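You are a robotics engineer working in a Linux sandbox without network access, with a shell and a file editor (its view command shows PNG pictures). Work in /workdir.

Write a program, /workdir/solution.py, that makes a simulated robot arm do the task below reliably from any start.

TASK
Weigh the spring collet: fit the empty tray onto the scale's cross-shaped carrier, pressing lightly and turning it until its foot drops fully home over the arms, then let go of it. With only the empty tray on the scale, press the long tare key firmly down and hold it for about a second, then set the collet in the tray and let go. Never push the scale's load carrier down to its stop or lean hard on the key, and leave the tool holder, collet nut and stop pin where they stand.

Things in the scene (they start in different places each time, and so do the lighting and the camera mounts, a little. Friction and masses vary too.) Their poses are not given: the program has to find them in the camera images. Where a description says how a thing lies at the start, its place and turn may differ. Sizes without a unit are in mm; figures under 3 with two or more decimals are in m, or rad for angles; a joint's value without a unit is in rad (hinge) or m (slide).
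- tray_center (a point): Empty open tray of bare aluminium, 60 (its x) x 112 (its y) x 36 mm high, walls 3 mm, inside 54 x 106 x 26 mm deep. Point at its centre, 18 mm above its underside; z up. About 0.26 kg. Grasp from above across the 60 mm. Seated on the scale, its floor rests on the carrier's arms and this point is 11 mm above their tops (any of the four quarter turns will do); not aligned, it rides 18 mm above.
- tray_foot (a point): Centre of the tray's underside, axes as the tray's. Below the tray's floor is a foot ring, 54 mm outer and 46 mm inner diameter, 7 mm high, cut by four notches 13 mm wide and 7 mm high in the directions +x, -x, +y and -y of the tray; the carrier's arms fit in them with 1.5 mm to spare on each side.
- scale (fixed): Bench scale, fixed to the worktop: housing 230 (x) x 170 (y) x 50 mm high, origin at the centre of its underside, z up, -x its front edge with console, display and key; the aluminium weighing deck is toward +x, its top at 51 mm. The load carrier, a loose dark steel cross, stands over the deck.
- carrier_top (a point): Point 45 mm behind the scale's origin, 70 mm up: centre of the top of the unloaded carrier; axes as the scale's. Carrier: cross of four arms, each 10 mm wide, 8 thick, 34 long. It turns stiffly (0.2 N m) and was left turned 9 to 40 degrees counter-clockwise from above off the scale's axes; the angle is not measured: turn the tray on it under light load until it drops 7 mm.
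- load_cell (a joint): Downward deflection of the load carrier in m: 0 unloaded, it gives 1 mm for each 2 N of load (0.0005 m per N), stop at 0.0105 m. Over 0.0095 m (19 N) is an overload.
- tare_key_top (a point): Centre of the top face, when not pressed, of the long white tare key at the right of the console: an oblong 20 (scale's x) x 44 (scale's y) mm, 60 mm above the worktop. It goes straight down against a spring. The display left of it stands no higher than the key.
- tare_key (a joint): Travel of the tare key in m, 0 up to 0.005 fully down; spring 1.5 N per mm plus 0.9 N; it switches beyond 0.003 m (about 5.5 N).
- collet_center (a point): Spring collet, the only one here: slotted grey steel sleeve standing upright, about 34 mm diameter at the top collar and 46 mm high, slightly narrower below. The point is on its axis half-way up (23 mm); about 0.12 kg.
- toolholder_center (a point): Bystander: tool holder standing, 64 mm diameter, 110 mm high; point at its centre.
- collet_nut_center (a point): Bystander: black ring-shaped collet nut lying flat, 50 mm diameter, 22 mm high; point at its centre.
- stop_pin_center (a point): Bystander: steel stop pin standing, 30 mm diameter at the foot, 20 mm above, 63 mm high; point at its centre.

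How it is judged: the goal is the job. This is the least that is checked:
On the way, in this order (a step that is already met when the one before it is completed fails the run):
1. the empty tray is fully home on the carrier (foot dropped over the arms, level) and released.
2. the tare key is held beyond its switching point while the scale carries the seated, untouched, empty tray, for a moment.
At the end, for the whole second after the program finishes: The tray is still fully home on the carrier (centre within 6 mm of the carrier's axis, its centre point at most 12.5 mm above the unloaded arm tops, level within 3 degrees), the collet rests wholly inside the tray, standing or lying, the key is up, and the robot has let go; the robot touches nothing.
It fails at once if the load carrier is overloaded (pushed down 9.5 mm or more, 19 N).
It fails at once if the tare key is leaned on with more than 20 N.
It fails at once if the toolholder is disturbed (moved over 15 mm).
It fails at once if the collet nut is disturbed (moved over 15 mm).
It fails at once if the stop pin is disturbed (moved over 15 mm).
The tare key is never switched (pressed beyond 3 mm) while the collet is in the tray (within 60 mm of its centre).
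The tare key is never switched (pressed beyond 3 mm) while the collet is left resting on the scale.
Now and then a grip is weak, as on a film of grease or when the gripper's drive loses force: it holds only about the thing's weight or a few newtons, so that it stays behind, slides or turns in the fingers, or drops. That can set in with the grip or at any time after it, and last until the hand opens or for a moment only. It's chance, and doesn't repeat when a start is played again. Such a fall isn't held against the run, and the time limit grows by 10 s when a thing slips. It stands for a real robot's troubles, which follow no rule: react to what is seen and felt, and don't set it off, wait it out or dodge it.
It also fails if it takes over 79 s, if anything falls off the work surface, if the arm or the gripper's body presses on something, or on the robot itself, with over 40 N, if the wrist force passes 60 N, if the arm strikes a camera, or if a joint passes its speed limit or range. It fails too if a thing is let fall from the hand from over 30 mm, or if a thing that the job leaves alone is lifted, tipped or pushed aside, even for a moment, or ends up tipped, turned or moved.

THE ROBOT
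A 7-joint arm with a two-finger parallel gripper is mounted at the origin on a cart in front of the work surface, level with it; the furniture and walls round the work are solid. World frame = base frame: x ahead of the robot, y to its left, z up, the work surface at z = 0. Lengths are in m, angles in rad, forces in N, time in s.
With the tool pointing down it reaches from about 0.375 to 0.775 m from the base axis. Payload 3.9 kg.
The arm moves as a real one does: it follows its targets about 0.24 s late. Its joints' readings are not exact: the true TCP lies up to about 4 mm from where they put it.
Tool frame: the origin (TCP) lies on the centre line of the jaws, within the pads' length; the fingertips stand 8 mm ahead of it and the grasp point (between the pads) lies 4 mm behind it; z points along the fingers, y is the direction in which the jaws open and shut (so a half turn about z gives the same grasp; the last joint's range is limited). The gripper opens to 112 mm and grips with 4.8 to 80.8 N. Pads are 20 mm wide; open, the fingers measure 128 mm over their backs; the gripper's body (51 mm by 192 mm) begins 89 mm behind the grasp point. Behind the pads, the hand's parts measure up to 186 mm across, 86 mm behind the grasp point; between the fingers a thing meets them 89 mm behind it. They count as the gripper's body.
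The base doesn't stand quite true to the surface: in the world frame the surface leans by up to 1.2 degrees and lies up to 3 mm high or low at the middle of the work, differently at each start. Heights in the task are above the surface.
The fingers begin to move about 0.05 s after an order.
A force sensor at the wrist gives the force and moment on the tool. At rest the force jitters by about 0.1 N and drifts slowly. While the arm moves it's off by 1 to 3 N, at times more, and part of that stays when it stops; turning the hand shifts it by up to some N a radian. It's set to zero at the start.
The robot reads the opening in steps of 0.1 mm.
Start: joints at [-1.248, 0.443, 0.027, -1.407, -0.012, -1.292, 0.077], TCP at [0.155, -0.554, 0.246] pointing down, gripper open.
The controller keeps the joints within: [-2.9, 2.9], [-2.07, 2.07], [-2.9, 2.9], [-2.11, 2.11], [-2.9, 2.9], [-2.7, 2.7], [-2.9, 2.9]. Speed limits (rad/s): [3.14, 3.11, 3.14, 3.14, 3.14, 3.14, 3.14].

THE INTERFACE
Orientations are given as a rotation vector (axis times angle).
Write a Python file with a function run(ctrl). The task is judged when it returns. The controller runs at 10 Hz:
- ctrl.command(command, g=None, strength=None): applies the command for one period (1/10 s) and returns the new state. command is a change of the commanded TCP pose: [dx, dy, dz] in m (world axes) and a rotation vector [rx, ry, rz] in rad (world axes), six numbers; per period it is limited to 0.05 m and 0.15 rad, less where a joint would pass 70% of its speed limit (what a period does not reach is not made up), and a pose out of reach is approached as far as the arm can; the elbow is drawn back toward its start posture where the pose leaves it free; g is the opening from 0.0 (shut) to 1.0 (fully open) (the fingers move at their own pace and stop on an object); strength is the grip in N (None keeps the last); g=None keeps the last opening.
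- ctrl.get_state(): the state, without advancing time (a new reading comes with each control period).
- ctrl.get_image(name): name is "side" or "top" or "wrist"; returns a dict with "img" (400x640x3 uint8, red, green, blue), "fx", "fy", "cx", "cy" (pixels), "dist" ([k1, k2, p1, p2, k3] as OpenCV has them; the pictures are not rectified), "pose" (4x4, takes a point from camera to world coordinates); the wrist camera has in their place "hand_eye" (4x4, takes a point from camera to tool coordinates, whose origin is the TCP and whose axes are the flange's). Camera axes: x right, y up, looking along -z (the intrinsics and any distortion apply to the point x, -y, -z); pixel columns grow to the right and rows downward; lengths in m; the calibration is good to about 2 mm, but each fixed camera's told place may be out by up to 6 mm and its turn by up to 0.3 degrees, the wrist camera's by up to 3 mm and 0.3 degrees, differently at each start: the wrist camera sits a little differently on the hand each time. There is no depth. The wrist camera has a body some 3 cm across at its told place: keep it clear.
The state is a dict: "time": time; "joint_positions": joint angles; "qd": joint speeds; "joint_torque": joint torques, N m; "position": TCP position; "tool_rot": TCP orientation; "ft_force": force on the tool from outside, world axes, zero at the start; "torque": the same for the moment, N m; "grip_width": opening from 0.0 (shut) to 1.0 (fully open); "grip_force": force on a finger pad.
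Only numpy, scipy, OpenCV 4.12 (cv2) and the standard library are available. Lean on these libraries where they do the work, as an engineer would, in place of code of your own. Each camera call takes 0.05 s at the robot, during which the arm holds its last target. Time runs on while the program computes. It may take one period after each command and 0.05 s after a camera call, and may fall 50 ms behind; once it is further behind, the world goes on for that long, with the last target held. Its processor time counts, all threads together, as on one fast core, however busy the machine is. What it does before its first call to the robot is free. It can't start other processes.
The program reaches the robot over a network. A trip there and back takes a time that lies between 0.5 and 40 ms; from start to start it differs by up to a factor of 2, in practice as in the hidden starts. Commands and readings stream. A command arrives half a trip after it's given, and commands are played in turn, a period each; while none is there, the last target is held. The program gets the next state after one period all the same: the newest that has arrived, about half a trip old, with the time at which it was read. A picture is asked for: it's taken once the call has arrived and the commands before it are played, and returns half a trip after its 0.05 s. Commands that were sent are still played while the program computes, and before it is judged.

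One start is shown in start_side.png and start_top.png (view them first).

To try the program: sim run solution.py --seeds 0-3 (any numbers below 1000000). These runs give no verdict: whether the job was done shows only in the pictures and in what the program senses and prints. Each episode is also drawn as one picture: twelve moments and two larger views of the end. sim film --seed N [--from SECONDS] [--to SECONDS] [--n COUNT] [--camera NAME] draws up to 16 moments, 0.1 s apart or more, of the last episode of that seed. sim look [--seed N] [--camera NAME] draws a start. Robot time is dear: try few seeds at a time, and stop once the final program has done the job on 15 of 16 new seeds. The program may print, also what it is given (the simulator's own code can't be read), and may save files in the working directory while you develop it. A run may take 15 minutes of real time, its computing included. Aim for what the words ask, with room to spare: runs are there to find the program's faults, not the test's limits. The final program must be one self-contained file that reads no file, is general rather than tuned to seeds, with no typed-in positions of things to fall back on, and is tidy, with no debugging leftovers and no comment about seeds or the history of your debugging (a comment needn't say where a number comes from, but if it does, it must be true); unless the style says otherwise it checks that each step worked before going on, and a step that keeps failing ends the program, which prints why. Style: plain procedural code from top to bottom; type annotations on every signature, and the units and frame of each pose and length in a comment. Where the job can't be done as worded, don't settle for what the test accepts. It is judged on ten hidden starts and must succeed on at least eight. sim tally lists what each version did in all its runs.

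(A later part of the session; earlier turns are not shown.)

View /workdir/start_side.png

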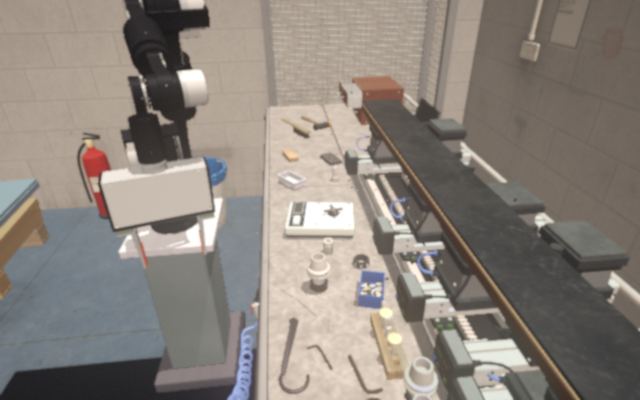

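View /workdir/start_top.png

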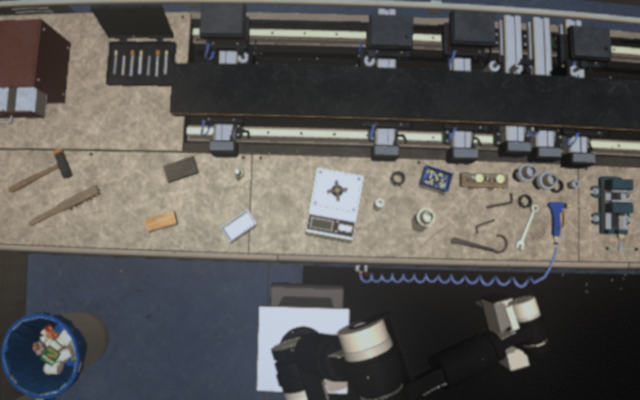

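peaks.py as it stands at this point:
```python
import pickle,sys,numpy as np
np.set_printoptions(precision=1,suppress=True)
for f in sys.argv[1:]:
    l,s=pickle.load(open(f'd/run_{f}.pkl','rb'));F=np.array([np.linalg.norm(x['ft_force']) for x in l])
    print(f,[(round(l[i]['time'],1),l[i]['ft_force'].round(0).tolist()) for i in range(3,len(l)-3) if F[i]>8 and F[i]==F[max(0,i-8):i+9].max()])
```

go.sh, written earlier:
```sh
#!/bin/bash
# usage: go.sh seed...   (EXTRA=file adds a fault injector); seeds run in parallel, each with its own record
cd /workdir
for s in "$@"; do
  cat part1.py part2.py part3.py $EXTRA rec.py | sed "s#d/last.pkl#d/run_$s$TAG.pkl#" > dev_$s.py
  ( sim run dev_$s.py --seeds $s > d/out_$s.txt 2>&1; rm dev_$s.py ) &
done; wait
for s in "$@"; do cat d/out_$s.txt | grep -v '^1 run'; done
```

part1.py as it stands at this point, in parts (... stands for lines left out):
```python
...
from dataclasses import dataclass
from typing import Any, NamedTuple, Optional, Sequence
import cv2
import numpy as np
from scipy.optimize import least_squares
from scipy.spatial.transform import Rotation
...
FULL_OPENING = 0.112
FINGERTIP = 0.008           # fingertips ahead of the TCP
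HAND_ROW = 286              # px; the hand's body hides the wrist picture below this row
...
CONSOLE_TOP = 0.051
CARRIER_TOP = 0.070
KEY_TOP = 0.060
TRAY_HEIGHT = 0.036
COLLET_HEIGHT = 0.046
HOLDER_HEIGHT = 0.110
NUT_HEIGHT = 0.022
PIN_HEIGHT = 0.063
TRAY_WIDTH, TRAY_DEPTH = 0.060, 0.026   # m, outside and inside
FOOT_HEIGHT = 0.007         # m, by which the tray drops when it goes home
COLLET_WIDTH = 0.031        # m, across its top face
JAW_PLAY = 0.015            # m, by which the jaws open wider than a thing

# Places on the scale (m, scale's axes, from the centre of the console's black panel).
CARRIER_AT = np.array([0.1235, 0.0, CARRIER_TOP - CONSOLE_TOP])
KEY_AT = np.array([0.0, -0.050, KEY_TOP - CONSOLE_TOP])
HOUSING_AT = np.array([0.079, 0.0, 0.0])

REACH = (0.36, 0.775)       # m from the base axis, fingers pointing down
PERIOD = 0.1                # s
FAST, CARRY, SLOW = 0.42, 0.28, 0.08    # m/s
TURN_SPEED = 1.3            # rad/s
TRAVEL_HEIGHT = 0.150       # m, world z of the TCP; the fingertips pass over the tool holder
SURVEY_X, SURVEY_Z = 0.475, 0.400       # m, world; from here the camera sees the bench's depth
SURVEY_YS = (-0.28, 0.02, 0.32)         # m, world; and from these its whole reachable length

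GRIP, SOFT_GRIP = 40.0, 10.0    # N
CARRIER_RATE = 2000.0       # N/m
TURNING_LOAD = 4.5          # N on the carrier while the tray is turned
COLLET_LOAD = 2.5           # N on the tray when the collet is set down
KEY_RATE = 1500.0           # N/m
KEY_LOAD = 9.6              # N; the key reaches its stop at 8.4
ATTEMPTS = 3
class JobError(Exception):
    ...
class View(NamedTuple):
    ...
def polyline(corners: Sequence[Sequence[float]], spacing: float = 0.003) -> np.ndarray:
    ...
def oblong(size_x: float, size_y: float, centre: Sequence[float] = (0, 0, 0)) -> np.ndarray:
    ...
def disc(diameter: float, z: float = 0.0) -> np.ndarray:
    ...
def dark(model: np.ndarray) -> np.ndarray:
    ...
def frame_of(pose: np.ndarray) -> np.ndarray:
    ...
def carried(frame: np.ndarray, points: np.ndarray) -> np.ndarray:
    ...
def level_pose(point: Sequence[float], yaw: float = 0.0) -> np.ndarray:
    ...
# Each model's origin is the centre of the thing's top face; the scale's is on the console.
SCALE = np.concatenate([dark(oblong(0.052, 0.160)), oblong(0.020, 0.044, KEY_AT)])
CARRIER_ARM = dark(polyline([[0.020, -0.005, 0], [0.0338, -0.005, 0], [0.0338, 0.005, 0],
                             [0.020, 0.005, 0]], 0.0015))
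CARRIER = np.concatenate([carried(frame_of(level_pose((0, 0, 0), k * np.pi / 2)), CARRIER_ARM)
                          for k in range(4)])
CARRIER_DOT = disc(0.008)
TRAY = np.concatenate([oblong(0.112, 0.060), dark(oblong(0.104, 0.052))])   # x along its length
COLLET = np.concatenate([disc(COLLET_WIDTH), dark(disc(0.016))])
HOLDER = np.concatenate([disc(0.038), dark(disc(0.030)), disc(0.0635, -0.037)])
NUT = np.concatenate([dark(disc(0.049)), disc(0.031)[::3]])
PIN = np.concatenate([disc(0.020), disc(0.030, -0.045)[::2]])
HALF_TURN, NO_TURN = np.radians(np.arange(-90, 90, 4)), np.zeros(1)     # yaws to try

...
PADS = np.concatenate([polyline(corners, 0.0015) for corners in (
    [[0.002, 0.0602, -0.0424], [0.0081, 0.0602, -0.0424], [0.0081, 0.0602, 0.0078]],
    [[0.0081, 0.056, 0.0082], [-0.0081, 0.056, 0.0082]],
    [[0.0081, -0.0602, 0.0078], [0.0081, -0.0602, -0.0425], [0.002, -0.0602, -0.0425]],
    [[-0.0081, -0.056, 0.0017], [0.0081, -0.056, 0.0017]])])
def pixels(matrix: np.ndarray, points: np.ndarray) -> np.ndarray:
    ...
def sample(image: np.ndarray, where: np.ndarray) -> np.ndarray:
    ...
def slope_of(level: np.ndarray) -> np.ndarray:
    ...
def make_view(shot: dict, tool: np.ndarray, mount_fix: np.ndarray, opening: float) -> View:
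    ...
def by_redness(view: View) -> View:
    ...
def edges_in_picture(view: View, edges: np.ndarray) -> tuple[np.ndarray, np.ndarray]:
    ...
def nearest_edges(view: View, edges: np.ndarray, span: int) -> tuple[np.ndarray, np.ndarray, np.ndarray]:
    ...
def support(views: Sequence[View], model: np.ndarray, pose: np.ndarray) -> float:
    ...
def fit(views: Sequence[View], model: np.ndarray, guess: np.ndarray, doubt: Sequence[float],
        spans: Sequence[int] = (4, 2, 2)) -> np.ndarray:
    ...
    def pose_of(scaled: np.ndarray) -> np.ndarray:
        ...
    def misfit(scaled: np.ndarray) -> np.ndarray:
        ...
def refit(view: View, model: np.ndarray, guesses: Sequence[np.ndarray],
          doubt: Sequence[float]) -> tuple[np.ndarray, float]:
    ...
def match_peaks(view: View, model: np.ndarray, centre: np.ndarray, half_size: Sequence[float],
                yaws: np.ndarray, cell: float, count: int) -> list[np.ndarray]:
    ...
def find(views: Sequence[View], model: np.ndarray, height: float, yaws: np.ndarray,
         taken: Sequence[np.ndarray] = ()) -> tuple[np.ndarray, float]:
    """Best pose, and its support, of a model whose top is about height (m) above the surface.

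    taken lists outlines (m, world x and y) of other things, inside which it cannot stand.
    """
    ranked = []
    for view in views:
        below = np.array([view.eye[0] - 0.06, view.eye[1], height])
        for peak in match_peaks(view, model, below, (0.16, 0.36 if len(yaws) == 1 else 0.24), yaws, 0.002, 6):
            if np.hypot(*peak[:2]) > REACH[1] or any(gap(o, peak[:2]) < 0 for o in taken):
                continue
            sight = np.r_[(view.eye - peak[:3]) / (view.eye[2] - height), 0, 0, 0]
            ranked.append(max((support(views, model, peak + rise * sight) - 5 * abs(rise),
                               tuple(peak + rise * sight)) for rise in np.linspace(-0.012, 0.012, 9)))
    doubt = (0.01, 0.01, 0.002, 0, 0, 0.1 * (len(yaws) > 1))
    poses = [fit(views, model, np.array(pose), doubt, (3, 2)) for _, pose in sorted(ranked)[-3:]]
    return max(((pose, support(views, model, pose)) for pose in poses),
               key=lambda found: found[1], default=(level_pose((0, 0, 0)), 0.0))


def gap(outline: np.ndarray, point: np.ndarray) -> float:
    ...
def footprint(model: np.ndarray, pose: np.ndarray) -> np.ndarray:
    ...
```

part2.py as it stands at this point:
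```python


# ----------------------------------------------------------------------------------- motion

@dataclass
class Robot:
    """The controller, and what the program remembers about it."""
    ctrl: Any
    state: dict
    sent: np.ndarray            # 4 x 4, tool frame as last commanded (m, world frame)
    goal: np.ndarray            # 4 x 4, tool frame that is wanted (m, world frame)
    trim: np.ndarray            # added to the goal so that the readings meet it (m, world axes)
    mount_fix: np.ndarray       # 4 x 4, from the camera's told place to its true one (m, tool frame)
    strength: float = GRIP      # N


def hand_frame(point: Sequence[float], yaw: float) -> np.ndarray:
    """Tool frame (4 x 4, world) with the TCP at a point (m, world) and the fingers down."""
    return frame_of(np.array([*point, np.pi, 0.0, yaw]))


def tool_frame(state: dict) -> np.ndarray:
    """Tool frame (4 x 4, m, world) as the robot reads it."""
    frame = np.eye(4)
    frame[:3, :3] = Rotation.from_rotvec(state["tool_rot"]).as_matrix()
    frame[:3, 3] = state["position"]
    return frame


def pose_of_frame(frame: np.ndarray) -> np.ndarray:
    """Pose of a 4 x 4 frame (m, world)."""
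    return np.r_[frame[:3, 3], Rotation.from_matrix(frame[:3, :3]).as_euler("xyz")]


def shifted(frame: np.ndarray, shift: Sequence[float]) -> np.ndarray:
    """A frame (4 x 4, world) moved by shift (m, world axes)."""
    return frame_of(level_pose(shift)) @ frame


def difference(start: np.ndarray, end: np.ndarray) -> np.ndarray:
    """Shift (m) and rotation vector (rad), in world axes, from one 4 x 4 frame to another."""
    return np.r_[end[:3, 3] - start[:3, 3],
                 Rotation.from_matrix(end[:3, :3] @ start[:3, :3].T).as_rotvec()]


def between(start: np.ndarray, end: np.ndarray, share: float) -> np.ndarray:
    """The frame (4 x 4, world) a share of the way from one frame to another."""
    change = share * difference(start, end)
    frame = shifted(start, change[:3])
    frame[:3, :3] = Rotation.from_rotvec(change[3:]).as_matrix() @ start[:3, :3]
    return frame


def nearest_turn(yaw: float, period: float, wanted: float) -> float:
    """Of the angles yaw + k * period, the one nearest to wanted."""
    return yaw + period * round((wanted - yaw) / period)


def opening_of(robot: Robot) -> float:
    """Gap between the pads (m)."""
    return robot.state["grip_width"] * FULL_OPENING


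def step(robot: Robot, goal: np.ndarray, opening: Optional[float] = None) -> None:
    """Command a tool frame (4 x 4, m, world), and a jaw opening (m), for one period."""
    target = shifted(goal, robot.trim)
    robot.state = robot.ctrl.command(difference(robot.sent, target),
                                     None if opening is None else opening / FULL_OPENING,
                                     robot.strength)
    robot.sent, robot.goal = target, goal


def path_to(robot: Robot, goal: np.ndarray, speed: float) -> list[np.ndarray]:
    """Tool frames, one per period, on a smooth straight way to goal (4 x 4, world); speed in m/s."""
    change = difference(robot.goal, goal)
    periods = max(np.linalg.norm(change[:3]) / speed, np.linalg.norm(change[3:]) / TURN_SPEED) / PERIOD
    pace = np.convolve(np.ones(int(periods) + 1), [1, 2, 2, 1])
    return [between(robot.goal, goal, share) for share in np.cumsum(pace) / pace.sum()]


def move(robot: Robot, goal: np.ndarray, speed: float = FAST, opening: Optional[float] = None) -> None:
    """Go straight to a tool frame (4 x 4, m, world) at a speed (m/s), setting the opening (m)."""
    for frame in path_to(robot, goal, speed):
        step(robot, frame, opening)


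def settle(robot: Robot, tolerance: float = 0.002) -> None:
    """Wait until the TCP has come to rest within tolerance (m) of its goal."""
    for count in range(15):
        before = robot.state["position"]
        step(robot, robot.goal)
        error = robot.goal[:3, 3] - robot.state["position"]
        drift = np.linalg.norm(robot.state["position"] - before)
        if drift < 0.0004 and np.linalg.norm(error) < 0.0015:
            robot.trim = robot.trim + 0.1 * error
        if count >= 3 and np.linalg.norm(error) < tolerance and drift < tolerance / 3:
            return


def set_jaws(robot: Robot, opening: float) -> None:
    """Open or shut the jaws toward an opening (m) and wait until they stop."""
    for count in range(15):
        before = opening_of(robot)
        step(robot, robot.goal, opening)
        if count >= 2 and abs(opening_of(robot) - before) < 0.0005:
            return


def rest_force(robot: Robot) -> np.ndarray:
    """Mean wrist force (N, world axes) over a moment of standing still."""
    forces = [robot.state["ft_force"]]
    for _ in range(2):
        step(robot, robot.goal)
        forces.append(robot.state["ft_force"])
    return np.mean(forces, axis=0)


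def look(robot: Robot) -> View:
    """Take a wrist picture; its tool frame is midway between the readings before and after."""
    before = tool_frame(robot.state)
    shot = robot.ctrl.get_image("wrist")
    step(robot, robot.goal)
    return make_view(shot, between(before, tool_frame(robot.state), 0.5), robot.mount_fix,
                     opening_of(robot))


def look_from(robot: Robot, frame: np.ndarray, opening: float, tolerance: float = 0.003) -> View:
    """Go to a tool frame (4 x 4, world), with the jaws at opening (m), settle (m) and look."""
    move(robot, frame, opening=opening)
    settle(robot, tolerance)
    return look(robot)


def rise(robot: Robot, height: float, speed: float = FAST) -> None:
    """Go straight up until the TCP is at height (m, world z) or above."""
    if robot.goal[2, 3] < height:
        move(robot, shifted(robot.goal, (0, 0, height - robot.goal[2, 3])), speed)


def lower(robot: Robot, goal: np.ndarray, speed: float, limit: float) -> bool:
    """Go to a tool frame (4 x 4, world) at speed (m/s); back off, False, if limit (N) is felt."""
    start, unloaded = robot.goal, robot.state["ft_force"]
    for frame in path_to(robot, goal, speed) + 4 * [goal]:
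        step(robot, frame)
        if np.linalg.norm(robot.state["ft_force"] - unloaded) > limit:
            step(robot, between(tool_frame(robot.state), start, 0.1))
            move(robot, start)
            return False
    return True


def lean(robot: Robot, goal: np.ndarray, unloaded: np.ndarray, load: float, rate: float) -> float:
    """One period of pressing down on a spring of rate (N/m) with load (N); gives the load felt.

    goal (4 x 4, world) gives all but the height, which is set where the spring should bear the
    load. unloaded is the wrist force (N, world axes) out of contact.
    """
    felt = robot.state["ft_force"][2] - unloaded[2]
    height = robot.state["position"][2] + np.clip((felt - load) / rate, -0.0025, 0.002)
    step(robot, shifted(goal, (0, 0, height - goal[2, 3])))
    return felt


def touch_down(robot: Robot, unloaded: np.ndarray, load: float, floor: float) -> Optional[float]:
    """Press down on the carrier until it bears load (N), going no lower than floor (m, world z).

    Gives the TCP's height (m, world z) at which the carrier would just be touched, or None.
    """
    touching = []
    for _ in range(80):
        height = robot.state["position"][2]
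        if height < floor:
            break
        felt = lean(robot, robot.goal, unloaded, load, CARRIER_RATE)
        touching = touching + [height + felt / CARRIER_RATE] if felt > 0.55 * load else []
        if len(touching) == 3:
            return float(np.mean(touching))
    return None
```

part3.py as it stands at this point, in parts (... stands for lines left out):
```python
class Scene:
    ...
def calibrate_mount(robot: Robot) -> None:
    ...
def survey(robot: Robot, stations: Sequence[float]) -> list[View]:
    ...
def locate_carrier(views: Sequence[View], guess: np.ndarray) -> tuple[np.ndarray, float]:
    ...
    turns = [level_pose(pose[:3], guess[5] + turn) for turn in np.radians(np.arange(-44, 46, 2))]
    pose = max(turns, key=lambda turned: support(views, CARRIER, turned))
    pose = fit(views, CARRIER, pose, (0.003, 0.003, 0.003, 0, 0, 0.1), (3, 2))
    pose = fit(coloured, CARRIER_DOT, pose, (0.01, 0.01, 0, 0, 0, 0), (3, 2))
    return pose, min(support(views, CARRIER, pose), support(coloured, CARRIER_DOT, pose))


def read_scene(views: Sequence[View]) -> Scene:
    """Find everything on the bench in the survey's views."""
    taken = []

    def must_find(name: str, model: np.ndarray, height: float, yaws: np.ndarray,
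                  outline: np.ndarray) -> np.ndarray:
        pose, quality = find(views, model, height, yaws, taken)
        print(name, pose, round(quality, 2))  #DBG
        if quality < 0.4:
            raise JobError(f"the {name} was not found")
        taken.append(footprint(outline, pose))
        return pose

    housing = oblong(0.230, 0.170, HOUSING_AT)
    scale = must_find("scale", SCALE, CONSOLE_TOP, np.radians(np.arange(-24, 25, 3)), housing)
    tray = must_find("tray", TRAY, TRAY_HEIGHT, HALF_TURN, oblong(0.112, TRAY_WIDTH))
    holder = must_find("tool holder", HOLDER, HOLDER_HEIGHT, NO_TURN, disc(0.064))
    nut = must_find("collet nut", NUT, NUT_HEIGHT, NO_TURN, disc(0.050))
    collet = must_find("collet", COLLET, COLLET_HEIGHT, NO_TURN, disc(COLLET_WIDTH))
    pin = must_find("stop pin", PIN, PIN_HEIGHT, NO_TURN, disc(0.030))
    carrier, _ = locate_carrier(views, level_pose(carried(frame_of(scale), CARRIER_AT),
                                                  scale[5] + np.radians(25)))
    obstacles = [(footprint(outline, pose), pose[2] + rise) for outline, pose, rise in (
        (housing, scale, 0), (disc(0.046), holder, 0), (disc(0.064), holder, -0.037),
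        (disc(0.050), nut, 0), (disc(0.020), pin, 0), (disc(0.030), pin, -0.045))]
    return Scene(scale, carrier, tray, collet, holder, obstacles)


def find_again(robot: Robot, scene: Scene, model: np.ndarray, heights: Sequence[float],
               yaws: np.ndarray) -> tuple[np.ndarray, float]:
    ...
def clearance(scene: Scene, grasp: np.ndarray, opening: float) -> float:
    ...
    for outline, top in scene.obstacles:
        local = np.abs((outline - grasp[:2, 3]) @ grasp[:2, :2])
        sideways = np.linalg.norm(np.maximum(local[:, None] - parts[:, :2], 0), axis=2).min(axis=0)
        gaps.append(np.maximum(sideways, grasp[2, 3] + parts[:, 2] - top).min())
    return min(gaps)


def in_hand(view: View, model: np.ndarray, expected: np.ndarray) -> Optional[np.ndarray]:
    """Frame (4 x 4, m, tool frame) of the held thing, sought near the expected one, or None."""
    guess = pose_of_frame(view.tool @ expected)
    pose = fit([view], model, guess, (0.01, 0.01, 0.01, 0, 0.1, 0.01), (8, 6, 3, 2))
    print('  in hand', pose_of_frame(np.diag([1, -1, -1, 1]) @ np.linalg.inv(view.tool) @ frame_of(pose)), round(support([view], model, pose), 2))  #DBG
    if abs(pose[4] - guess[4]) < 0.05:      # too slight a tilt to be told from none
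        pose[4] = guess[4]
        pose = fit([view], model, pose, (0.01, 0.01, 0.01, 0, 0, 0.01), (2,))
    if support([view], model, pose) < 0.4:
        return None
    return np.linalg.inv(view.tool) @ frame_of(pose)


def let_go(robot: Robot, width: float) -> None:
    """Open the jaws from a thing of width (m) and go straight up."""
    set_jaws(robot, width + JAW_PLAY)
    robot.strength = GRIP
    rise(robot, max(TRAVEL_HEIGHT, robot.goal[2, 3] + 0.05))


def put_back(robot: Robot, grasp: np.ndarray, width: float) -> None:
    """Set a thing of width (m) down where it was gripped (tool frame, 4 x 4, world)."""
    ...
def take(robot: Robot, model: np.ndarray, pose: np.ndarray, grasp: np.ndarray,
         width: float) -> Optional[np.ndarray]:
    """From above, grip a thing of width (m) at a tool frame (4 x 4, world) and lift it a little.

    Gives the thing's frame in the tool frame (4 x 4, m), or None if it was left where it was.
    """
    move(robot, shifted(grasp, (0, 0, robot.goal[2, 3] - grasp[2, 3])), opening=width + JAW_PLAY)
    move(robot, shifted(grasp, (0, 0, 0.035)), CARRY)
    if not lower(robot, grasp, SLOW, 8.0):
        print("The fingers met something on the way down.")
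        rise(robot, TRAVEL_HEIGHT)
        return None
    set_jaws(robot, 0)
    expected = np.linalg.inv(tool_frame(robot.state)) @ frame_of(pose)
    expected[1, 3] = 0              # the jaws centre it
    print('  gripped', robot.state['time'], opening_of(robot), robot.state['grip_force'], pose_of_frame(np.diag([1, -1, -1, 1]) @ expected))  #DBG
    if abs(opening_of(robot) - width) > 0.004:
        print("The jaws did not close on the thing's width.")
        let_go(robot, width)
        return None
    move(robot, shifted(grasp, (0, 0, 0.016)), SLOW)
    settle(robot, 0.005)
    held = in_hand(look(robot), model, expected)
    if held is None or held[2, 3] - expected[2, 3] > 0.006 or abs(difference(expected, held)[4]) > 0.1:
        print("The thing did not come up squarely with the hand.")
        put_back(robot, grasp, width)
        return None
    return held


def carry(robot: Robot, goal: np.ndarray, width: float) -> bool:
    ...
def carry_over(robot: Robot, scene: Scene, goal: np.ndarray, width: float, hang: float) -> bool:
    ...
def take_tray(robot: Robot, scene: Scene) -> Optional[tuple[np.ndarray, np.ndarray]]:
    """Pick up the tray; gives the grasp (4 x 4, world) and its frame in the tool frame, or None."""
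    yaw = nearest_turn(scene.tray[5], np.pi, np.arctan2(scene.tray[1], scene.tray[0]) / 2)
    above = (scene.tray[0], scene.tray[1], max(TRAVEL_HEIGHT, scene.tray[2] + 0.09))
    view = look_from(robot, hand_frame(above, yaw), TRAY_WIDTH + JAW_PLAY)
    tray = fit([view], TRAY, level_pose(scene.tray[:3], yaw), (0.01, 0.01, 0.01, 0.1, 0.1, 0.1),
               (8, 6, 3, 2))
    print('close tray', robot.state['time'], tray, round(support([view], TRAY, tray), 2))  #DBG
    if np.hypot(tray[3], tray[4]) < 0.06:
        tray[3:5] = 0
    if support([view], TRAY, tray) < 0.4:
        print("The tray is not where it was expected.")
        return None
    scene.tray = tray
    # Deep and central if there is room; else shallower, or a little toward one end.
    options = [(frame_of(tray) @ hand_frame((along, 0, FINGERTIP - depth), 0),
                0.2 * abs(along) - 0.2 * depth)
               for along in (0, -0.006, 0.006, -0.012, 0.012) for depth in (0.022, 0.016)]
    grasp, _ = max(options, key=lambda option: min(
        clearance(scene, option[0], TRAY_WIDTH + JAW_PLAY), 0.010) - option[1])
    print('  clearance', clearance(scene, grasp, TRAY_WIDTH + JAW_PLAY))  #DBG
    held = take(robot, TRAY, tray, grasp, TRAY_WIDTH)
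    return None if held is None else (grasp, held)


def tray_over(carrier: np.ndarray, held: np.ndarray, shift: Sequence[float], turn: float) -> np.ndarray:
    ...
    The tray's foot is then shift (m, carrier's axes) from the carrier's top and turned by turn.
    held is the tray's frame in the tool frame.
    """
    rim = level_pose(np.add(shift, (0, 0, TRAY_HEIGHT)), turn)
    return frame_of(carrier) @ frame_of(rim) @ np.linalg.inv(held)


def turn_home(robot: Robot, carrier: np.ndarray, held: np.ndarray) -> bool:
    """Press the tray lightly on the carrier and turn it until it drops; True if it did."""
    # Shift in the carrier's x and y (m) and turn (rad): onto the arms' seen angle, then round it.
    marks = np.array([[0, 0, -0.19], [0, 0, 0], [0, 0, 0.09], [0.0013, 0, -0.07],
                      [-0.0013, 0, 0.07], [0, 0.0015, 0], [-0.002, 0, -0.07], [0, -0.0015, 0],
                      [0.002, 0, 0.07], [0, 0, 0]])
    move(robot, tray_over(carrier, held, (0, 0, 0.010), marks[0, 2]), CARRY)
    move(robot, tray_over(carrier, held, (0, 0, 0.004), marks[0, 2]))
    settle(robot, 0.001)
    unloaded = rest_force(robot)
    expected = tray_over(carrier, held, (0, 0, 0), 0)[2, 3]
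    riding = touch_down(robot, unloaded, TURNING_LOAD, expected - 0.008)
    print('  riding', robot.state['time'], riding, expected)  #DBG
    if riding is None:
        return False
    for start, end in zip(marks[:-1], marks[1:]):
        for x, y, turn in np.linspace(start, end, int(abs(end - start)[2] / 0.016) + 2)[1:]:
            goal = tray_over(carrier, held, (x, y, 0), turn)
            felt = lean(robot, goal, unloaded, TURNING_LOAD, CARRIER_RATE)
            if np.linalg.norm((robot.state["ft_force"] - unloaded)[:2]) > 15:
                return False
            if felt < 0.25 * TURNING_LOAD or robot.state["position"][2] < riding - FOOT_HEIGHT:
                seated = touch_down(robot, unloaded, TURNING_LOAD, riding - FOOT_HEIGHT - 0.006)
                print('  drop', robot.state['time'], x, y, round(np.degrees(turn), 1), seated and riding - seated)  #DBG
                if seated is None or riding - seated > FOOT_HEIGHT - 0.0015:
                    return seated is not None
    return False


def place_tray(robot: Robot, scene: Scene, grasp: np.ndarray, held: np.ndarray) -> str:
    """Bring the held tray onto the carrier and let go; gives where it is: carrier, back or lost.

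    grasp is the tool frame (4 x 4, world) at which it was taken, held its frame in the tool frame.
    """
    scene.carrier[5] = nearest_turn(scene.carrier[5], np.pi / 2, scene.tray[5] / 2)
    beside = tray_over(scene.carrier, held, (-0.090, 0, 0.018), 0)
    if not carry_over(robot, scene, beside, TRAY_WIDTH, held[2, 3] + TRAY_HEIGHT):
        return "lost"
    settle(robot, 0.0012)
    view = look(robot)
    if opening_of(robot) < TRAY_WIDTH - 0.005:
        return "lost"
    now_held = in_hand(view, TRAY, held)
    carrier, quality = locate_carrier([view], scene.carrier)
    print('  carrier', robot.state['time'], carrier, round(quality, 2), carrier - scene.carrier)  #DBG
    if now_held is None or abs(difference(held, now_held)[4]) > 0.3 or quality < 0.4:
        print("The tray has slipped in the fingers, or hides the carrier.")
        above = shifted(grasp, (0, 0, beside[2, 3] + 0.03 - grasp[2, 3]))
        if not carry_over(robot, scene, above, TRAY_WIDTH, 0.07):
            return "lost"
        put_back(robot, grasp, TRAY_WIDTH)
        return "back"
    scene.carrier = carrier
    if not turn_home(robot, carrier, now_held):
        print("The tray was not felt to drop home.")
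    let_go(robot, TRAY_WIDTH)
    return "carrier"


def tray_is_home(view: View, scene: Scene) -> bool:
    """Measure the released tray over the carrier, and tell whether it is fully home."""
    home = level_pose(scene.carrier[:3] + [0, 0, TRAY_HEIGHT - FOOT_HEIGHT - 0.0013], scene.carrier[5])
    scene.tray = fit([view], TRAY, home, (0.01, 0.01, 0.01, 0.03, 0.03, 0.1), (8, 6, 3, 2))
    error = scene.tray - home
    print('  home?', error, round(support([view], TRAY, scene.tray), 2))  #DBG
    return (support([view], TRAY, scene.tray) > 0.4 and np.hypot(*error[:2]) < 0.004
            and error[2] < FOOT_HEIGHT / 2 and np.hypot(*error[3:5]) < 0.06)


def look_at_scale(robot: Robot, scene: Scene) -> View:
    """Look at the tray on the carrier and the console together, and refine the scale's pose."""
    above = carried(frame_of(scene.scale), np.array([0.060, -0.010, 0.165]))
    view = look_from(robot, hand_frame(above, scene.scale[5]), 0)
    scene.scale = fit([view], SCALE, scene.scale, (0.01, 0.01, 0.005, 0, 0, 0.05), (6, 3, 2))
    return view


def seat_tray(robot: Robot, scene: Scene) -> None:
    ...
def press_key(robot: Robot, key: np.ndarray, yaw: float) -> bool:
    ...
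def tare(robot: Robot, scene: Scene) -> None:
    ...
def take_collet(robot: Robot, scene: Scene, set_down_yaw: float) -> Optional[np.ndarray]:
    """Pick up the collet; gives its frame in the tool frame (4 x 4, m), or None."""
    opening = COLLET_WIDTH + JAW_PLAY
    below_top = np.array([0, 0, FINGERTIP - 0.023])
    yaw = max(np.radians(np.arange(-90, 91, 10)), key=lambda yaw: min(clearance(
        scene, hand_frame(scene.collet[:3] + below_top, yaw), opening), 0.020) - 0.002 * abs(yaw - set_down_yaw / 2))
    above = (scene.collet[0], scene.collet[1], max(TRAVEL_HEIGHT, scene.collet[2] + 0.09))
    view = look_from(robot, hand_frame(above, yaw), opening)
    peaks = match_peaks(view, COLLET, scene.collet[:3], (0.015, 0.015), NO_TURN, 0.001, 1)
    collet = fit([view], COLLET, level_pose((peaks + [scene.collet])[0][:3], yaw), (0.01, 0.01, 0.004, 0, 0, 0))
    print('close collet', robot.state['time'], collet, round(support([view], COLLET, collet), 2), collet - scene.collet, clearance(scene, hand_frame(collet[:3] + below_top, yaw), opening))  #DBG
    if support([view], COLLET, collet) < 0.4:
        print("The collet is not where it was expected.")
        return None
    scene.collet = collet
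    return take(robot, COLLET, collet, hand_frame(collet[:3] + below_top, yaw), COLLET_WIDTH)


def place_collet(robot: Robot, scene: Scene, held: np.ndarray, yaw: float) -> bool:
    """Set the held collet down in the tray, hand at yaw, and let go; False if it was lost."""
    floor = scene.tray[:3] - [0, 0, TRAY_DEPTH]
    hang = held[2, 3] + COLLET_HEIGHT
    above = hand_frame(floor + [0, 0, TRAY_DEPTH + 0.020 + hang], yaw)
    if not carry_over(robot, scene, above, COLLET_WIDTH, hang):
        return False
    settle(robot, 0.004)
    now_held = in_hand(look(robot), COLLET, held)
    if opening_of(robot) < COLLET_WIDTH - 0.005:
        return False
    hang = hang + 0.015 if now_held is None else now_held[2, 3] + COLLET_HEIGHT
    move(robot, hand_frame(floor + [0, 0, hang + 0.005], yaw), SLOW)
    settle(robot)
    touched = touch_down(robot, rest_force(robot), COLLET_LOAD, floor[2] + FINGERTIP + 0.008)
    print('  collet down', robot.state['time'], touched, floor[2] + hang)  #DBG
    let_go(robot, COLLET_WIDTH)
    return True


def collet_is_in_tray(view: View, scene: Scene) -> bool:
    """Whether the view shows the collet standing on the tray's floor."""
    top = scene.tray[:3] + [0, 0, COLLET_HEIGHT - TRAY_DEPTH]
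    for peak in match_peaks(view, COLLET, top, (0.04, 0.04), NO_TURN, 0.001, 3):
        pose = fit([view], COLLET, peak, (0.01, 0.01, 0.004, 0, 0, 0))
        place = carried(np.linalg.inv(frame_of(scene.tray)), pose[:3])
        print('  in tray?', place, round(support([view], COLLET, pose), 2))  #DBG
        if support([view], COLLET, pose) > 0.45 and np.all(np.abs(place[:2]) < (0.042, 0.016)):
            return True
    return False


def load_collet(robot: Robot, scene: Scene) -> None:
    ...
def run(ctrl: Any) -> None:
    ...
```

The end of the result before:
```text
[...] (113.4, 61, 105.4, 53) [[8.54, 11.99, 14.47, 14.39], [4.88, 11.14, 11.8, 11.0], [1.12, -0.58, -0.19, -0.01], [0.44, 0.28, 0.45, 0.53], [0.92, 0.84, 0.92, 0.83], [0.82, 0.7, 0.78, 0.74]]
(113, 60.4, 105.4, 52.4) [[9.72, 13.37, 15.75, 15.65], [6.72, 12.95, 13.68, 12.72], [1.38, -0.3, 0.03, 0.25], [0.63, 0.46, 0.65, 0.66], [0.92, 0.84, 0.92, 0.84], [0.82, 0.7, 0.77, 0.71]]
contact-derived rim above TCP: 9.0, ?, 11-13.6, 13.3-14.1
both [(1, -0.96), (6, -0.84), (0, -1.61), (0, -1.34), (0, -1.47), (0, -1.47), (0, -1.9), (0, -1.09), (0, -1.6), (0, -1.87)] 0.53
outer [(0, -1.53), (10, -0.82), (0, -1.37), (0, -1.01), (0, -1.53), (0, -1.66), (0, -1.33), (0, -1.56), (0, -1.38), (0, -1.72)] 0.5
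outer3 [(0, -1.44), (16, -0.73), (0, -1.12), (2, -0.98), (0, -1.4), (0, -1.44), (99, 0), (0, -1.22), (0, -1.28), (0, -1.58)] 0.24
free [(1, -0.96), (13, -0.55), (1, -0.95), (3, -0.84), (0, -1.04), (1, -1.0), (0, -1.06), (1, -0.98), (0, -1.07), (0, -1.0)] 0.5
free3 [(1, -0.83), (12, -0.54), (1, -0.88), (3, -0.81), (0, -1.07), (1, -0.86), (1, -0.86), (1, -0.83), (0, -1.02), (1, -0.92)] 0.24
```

```bash
cd /workdir; python3 - <<'E'
s=open('part1.py').read()
s=s.replace("TRAY = np.concatenate([oblong(0.112, 0.060), dark(oblong(0.104, 0.052))])   # x along its length","TRAY = np.concatenate([oblong(0.113, 0.0606), dark(oblong(0.105, 0.0526))])    # x along its length")
s=s.replace('''        for peak in match_peaks(view, model, below, (0.16, 0.36 if len(yaws) == 1 else 0.24), yaws, 0.002, 6):
            if np.hypot(*peak[:2]) > REACH[1] or any(gap(o, peak[:2]) < 0 for o in taken):
                continue
''','''        peaks = [peak for peak in match_peaks(view, model, below, (0.16, 0.34), yaws, 0.002, 30)
                 if np.hypot(*peak[:2]) < REACH and all(gap(other, peak[:2]) > 0 for other in taken)]
        for peak in peaks[:6]:
''')
s=s.replace("REACH = (0.36, 0.775)       # m from","REACH = 0.775               # m from")
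s=s.replace("0.475, 0.400","0.465, 0.425").replace("view.eye[0] - 0.06","view.eye[0] - 0.04")
open('part1.py','w').write(s)

s=open('part2.py').read()
s=s.replace('''    height = robot.state["position"][2] + np.clip((felt - load) / rate, -0.0025, 0.002)
''','''    lead = min((felt - load) / rate, 0.002) if felt > 0.7 else -0.0035
    height = robot.state["position"][2] + max(lead, -0.0035)
''')
open('part2.py','w').write(s)

s=open('part3.py').read()
a=s.index('def in_hand(');b=s.index('def let_go(')
s=s[:a]+'''def in_hand(view: View, model: np.ndarray, expected: np.ndarray) -> tuple[np.ndarray, float]:
    """Frame (4 x 4, m, tool frame) and support of the held thing, which may have slid or tipped."""
    guess = pose_of_frame(view.tool @ expected)
    slid = guess - [0, 0, 0.012, 0, 0, 0]
    pose, quality = refit(view, model, [guess, slid], (0.003, 0.003, 0.01, 0, 0, 0.01))
    if model is TRAY:
        tips = [guess + [0, 0, 0, 0, pitch, 0] for pitch in (0, -0.2, 0.2)]
        tipped, tipped_quality = refit(view, model, tips, (0.01, 0.01, 0.01, 0, 0.1, 0.01))
        if tipped_quality > quality + 0.05:
            pose, quality = tipped, tipped_quality
    print('  in hand', pose_of_frame(np.diag([1, -1, -1, 1]) @ np.linalg.inv(view.tool) @ frame_of(pose)), round(quality, 2))  #DBG
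    return np.linalg.inv(view.tool) @ frame_of(pose), quality


'''+s[b:]
s=s.replace('''    set_jaws(robot, 0)
    expected''','''    robot.strength = SOFT_GRIP      # a firm grip would wedge it against the leaning surface
    set_jaws(robot, 0)
    expected''')
s=s.replace('''    settle(robot, 0.005)
    held = in_hand(look(robot), model, expected)
    if held is None or held[2, 3] - expected[2, 3] > 0.006 or abs(difference(expected, held)[4]) > 0.1:
''','''    robot.strength = GRIP
    settle(robot, 0.005)
    held, quality = in_hand(look(robot), model, expected)
    slip = difference(expected, held)
    if quality < 0.22 or slip[2] > 0.008 or abs(slip[4]) > 0.1:
''')
s=s.replace('''    tray = fit([view], TRAY, level_pose(scene.tray[:3], yaw), (0.01, 0.01, 0.01, 0.1, 0.1, 0.1),
               (8, 6, 3, 2))
    print('close tray', robot.state['time'], tray, round(support([view], TRAY, tray), 2))  #DBG
    if np.hypot(tray[3], tray[4]) < 0.06:
        tray[3:5] = 0
    if support([view], TRAY, tray) < 0.4:
''','''    tray, quality = locate_tray(view, level_pose(scene.tray[:3], yaw))
    print('close tray', robot.state['time'], tray, round(quality, 2))  #DBG
    if quality < 0.45:
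''')
s=s.replace('''def read_scene(''','''def locate_tray(view: View, guess: np.ndarray) -> tuple[np.ndarray, float]:
    """Pose and support of the tray near a level guessed pose; level unless clearly tipped."""
    level, quality = refit(view, TRAY, [guess], (0.01, 0.01, 0.01, 0, 0, 0.1))
    tipped, tipped_quality = refit(view, TRAY, [level, guess], (0.01, 0.01, 0.01, 0.2, 0.2, 0.1))
    return (tipped, tipped_quality) if tipped_quality > quality + 0.03 else (level, quality)


def read_scene(''')
s=s.replace('if quality < 0.4:\n            raise','if quality < 0.35:\n            raise')
a=s.index('def turn_home(');b=s.index('def place_tray(')
s=s[:a]+'''def turn_home(robot: Robot, carrier: np.ndarray, held: np.ndarray) -> bool:
    """Press the tray lightly on the carrier and turn it until it drops; True if it did."""
    # One mark per period: shift along the carrier's x and y (m) and turn (rad). The tray is turned
    # onto the arms' seen angle; if it does not drop there it is eased round in a widening spiral.
    marks = [(0, 0, turn) for turn in np.r_[np.linspace(-0.19, 0, 12), 0, 0]]
    marks += [(radius * np.cos(angle), radius * np.sin(angle), 0.02 * np.sin(0.7 * angle))
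              for radius, angle in zip(np.linspace(0.001, 0.003, 45), np.linspace(0, 5 * np.pi, 45))]
    move(robot, tray_over(carrier, held, (0, 0, 0.010), marks[0][2]), CARRY)
    move(robot, tray_over(carrier, held, (0, 0, 0.003), marks[0][2]))
    settle(robot, 0.0015)
    unloaded = rest_force(robot)
    expected = tray_over(carrier, held, (0, 0, 0), 0)[2, 3]
    riding = touch_down(robot, unloaded, TURNING_LOAD, expected - 0.012)
    print('  riding', robot.state['time'], riding, expected)  #DBG
    if riding is None:
        return False
    for x, y, turn in marks:
        felt = lean(robot, tray_over(carrier, held, (x, y, 0), turn), unloaded, TURNING_LOAD, CARRIER_RATE)
        if np.linalg.norm((robot.state["ft_force"] - unloaded)[:2]) > 15:
            break
        if felt < 0.25 * TURNING_LOAD or robot.state["position"][2] < riding - FOOT_HEIGHT:
            seated = touch_down(robot, unloaded, TURNING_LOAD, riding - FOOT_HEIGHT - 0.006)
            print('  drop', robot.state['time'], round(x * 1000, 1), round(y * 1000, 1), round(np.degrees(turn), 1), seated and riding - seated)  #DBG
            if 'PROBE' in globals() and seated: PROBE(robot, carrier, held, unloaded)  #DBG
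            if seated is None or riding - seated > FOOT_HEIGHT - 0.0015:
                return seated is not None
    return False


'''+s[b:]
s=s.replace("now_held = in_hand(view, TRAY, held)","now_held, held_quality = in_hand(view, TRAY, held)").replace("if now_held is None or abs(difference(held, now_held)[4]) > 0.3 or quality < 0.4:","if held_quality < 0.35 or abs(difference(held, now_held)[4]) > 0.3 or quality < 0.4:")
s=s.replace('''    scene.tray = fit([view], TRAY, home, (0.01, 0.01, 0.01, 0.03, 0.03, 0.1), (8, 6, 3, 2))
    error = scene.tray - home
    print('  home?', error, round(support([view], TRAY, scene.tray), 2))  #DBG
    return (support([view], TRAY, scene.tray) > 0.4 and np.hypot(*error[:2]) < 0.004
            and error[2] < FOOT_HEIGHT / 2 and np.hypot(*error[3:5]) < 0.06)''','''    scene.tray, quality = locate_tray(view, home)
    error = scene.tray - home
    print('  home?', error, round(quality, 2))  #DBG
    return quality > 0.35 and np.hypot(*error[:2]) < 0.005 and error[2] < 0.008 and np.hypot(*error[3:5]) < 0.1''')
s=s.replace("np.array([0.060, -0.010, 0.165])","np.array([0.040, 0, 0.175])")
s=s.replace('''    collet = fit([view], COLLET, level_pose((peaks + [scene.collet])[0][:3], yaw), (0.01, 0.01, 0.004, 0, 0, 0))
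''','''    collet, quality = refit(view, COLLET, [level_pose(guess[:3], yaw) for guess in peaks + [scene.collet]],
                            (0.01, 0.01, 0.004, 0, 0, 0))
''').replace("round(support([view], COLLET, collet), 2)","round(quality, 2)").replace("if support([view], COLLET, collet) < 0.4:","if quality < 0.5:")
s=s.replace("now_held = in_hand(look(robot), COLLET, held)","now_held, quality = in_hand(look(robot), COLLET, held)").replace("hang + 0.015 if now_held is None else","hang + 0.015 if quality < 0.22 else")
s=s.replace('''        pose = fit([view], COLLET, peak, (0.01, 0.01, 0.004, 0, 0, 0))
''','''        pose, quality = refit(view, COLLET, [peak], (0.01, 0.01, 0.004, 0, 0, 0))
''').replace("round(support([view], COLLET, pose), 2)","round(quality, 2)").replace("support([view], COLLET, pose) > 0.45","quality > 0.5").replace("for peak in match_peaks(view, COLLET, top,","for peak in [level_pose(top)] + match_peaks(view, COLLET, top,")
open('part3.py','w').write(s)
E
cat > probe_x.py <<'E'


def PROBE(robot, carrier, held, unloaded):
    z=robot.state['position'][2]+0.001;foot=held@frame_of(level_pose((0,0,-TRAY_HEIGHT)))
    def at(x,y):
        g=tray_over(carrier,held,(x,y,0),0);return shifted(g,(0,0,z-g[2,3]))
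    def back():
        move(robot,at(0,0));settle(robot,.001)
    back();out=[];C=frame_of(carrier)
    for d in ((1,0),(-1,0),(0,1),(0,-1)):
        ax=C[:3,:3]@[*d,0]
        for k in range(1,25):
            step(robot,at(d[0]*k*.00025,d[1]*k*.00025))
            if -(robot.state['ft_force']-unloaded)@ax>3.5: break
        out.append(((np.linalg.inv(C)@tool_frame(robot.state)@foot)[:2,3]@np.abs(d))*1000);back()
    print('  PROBE',np.round(out,2),'centre',(out[0]+out[1])/2,(out[2]+out[3])/2)
E
EXTRA=probe_x.py ./go.sh 20 3 26 11; python3 peaks.py 20 3 26 11
```

```text
seed 20: ran (57.72 s, 1.79 s of it while the program computed)
  peaks (forces smoothed over 0.04 s; joint_speed as a share of its limit): {'wrist_N': 23.09, 'joint_speed': 0.43}
  printed:
    scale [ 0.4494 -0.0715  0.0479  0.      0.      0.0073] 0.96
    tray [ 0.4184 -0.3665  0.0352  0.      0.     -0.5333] 0.77
    tool holder [ 0.5789 -0.2846  0.1093  0.      0.      0.    ] 0.77
    collet nut [ 0.5504 -0.3802  0.0199  0.      0.      0.    ] 0.74
    collet [0.4721 0.3372 0.0463 0.     0.     0.    ] 0.83
    stop pin [0.6113 0.2832 0.0632 0.     0.     0.    ] 0.69
    close tray 10.3833 [ 0.4203 -0.3683  0.039   0.      0.     -0.5307] 0.8
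      clearance 0.05676678325550076
      gripped 13.0833 0.059910508474576275 9.994008243083954 [-0.0003  0.      0.0134  0.0002  0.001   0.0001]
      in hand [ 0.0008  0.0004  0.0145  0.0002  0.001  -0.0025] 0.7
      in hand [0.0011 0.0002 0.014  0.0002 0.001  0.0025] 0.47
      carrier 17.4083 [ 0.574  -0.0738  0.07    0.      0.      0.3743] 0.89 [ 0.0005 -0.0036  0.0043  0.      0.     -0.0036]
      riding 20.3083 0.09367060147555058 0.09194196523512391
      drop 22.7083 0 0 0.0 0.006863180832836435
      PROBE [ 2.62 -1.31  1.83 -2.24] centre 0.6575836069223283 -0.2034113650097189
      home? [ 0.0011 -0.0006 -0.0043  0.      0.      0.0023] 0.72
      key 42.1667 0.06872317853235163 0.004863713556213456 8.640801173491576 11 0.06708070041667956
    close collet 45.4333 [ 0.4734  0.3365  0.0426  0.      0.     -0.5236] 0.85 [ 0.0013 -0.0007 -0.0036  0.      0.     -0.5236] 0.10507703191055048
      gripped 48.1333 0.031663728813559326 9.999825403481282 [-0.0006  0.      0.0145  0.0002  0.0023 -0.0002]
      in hand [-0.0003  0.0003  0.0111  0.0002  0.0023 -0.0002] 0.44
      in hand [-0.      0.0004  0.0122  0.0002  0.0023 -0.0002] 0.64
      collet down 54.35 0.10619949663996774 0.10113174094367314
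      in tray? [0.0005 0.0009 0.0231] 0.68
    Done: the collet is in the tray on the tared scale.
    [-0.0001  0.0002 -0.0004] [-0.     -0.0003  0.0008  0.      0.      0.0022]
seed 20 drawn, picture: /workdir/pics/film_20_20.png
seed 3: ran (49.72 s, 1.79 s of it while the program computed)
  peaks (forces smoothed over 0.04 s; joint_speed as a share of its limit): {'wrist_N': 9.24, 'joint_speed': 0.37}
  printed:
    scale [0.4782 0.0383 0.0468 0.     0.     0.0274] 0.94
    tray [ 0.5537  0.2483  0.0391  0.      0.     -0.4721] 0.69
    tool holder [ 0.588  -0.2428  0.1035  0.      0.      0.    ] 0.74
    collet nut [ 0.6054 -0.3447  0.0128  0.      0.      0.    ] 0.77
    collet [ 0.4873 -0.2378  0.0365  0.      0.      0.    ] 0.65
    stop pin [0.6053 0.314  0.0698 0.     0.     0.    ] 0.65
    close tray 9.6917 [ 0.5553  0.2466  0.0374  0.      0.     -0.474 ] 0.68
      clearance 0.018262655534531977
      gripped 12.3917 0.06002440677966102 9.983242750167847 [-0.0001  0.      0.0133  0.0001  0.0014  0.0002]
      in hand [ 0.0009  0.0005  0.0117  0.0001  0.0014 -0.0007] 0.56
      in hand [ 0.0014  0.0008  0.0127  0.0001  0.0014 -0.002 ] 0.45
      carrier 17.0083 [0.6016 0.0385 0.0683 0.     0.     0.2232] 0.85 [ 0.0002 -0.0034  0.0011  0.      0.      0.0035]
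      riding 19.9083 0.09402080547599313 0.09164387554489364
      drop 22.6083 0 0 0.0 0.006851525895064742
      PROBE [ 2.67 -1.49  2.01 -2.09] centre 0.5918189569460842 -0.0418112382805087
      home? [-0.0008 -0.0006  0.0015  0.      0.      0.0084] 0.58
      key 42.875 0.06457373596698437 0.005002794026402073 8.022079801816638 11 0.06294580076142878
    close collet 45.5333 [ 0.4893 -0.2405  0.0402  0.      0.     -0.6981] 0.45 [ 0.002  -0.0027  0.0037  0.      0.     -0.6981] 0.02813154057859019
    The collet is not where it was expected.
    close collet 46.4917 [ 0.4893 -0.2399  0.0405  0.      0.     -0.6981] 0.44 [ 0.002  -0.0022  0.004   0.      0.     -0.6981] 0.028442758045753812
    The collet is not where it was expected.
    close collet 47.45 [ 0.4892 -0.2399  0.0404  0.      0.     -0.6981] 0.45 [ 0.0019 -0.0021  0.0039  0.      0.     -0.6981] 0.028600698086502032
    The collet is not where it was expected.
    close collet 48.4083 [ 0.4891 -0.2398  0.0402  0.      0.     -0.6981] 0.46 [ 0.0018 -0.0021  0.0037  0.      0.     -0.6981] 0.028690728413395854
    The collet is not where it was expected.
    Stopped: the collet could not be set in the tray.
    [ 0.      0.0003 -0.0005] [-0.     -0.0003  0.001   0.      0.      0.0014]
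seed 3 drawn, picture: /workdir/pics/film_18_3.png
seed 26: stopped at 79.00 s: out of time (79.0 s, 1.67 s of it while the program computed)
  peaks (forces smoothed over 0.04 s; joint_speed as a share of its limit): {'wrist_N': 15.89, 'joint_speed': 0.46}
  printed:
    scale [ 0.4799 -0.0498  0.0463  0.      0.      0.0788] 0.95
    tray [ 0.5216 -0.2684  0.0287  0.      0.      0.052 ] 0.68
    tool holder [ 0.5041 -0.3547  0.1042  0.      0.      0.    ] 0.79
    collet nut [ 0.6361 -0.3608  0.0137  0.      0.      0.    ] 0.76
    collet [0.414  0.2783 0.047  0.     0.     0.    ] 0.8
    stop pin [0.6207 0.2665 0.0647 0.     0.     0.    ] 0.74
    close tray 9.9667 [ 0.5234 -0.2701  0.0376  0.      0.      0.0506] 0.83
      clearance 0.005547055535191312
      gripped 12.6667 0.059910508474576275 9.998407512903214 [-0.0121  0.      0.0132  0.0001  0.0016  0.0003]
      in hand [-0.012   0.0008  0.0102  0.0001  0.0016  0.    ] 0.57
      in hand [-0.0118  0.0009  0.0111  0.0001  0.0016 -0.0002] 0.5
      carrier 17.4833 [ 0.6036 -0.0429  0.0658  0.      0.      0.6734] 0.9 [ 0.0004 -0.0032  0.0013  0.      0.     -0.0072]
      riding 20.2833 0.0925674742499621 0.09075157160381712
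      drop 23.2833 1.0 0.4 0.3 0.007043127617794354
      PROBE [ 3.54 -0.45  2.67 -1.24] centre 1.5435634605651158 0.7130422674475154
      home? [ 0.0003 -0.001   0.0046  0.1029 -0.0081  0.0023] 0.61
    close tray 41.1167 [ 0.604  -0.0436  0.0962  0.      0.      0.6718] 0.64
      clearance 0.03522337814581655
      gripped 43.7167 0.059910508474576275 9.999276101589203 [-0.0007  0.      0.0147  0.0003  0.0015  0.    ]
      in hand [-0.0008  0.0009  0.0111  0.0003  0.0015 -0.003 ] 0.54
      in hand [-0.0005  0.0009  0.0135  0.0003  0.0015 -0.0028] 0.6
      carrier 47.0333 [ 0.6037 -0.043   0.066   0.      0.      0.6747] 0.89 [ 0.     -0.0002  0.0002  0.      0.      0.0013]
      riding 50.4333 0.0898725861303485 0.08848413964269108
      drop 52.1333 0 0 0.0 0.0070406872766528295
      PROBE [ 3.18 -0.71  1.26 -1.36] centre 1.2331833796068117 -0.04828194664424368
      home? [-0.0004  0.0007  0.0044  0.      0.      0.0053] 0.58
      key 71.6 0.06598099368690226 0.005300922451547833 14.465025499469315 11 0.0638531852019096
    close collet 74.6667 [ 0.4151  0.2766  0.0451  0.      0.     -0.5236] 0.77 [ 0.0011 -0.0016 -0.0019  0.      0.     -0.5236] 0.14209575018330858
      gripped 77.3667 0.031663728813559326 10.000108652484414 [ 0.0002  0.      0.0149 -0.0007  0.0005 -0.0004]
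      in hand [-0.0002  0.0003  0.0097 -0.0007  0.0005 -0.0004] 0.73
seed 26 drawn, picture: /workdir/pics/film_21_26.png
seed 11: ran (60.98 s, 1.83 s of it while the program computed)
  peaks (forces smoothed over 0.04 s; joint_speed as a share of its limit): {'wrist_N': 23.4, 'joint_speed': 0.38}
  printed:
    scale [ 0.4203 -0.0709  0.042   0.      0.     -0.1921] 0.95
    tray [ 0.4078 -0.4329  0.0293  0.      0.      1.4692] 0.88
    tool holder [ 0.5762 -0.3027  0.1062  0.      0.      0.    ] 0.77
    collet nut [ 0.5506 -0.3792  0.0181  0.      0.      0.    ] 0.7
    collet [0.4157 0.3797 0.0429 0.     0.     0.    ] 0.91
    stop pin [0.6148 0.3195 0.0614 0.     0.     0.    ] 0.74
    close tray 10.8 [ 0.4084 -0.4333  0.0374  0.      0.     -1.6848] 0.88
      clearance 0.07423264877705572
      gripped 13.5 0.059910508474576275 10.042955875396729 [-0.0005  0.      0.0139  0.0013  0.0011  0.    ]
      in hand [-0.0002  0.0008  0.0115  0.0013  0.0011 -0.0047] 0.6
      in hand [ 0.0006  0.001   0.0117  0.0013  0.0011 -0.0076] 0.58
      carrier 18.1083 [ 0.542  -0.0953  0.0656  0.      0.     -1.5357] 0.9 [ 0.0002 -0.0008  0.0039  0.      0.     -0.0012]
      riding 21.2083 0.09217310701177717 0.08989197301627419
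      drop 24.0083 0 0 0.0 0.00700869677097192
      PROBE [ 3.38 -0.73  2.83 -1.07] centre 1.3265217382034142 0.8788502515247281
      home? [-0.0015 -0.0003 -0.0033  0.      0.      0.0024] 0.72
      key 44.8583 0.06465840771454194 0.004984654275126579 8.17611888053697 11 0.061597295516849226
    close collet 48.1167 [0.415  0.3808 0.0396 0.     0.     0.    ] 0.88 [-0.0007  0.0012 -0.0033  0.      0.      0.    ] 0.1588745949671689
      gripped 50.8167 0.030752542372881355 9.999824909318704 [ 0.0003  0.      0.0147  0.0005  0.0011 -0.0002]
      in hand [ 0.0006  0.0003  0.0127  0.0005  0.0011 -0.0002] 0.88
      in hand [ 0.0006  0.0004  0.0127  0.0005  0.0011 -0.0002] 0.87
      collet down 57.625 0.1006196844050623 0.09721707720911797
      in tray? [-0.0001  0.0006  0.0216] 0.81
    Done: the collet is in the tray on the tared scale.
    [ 0.0002  0.0001 -0.0003] [ 0.0024 -0.0012 -0.0011 -0.     -0.     -0.0002]
seed 11 drawn, picture: /workdir/pics/film_19_11.png
20 [(13.3, [-4.0, 5.0, 22.0]), (42.5, [-3.0, -0.0, 9.0])]
3 [(43.4, [4.0, 2.0, 8.0])]
26 [(51.3, [-1.0, 0.0, 14.0]), (71.7, [-4.0, 3.0, 15.0])]
11 [(13.6, [-3.0, 6.0, 24.0]), (43.4, [-4.0, 1.0, 8.0]), (44.5, [-1.0, 1.0, 9.0])]
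```

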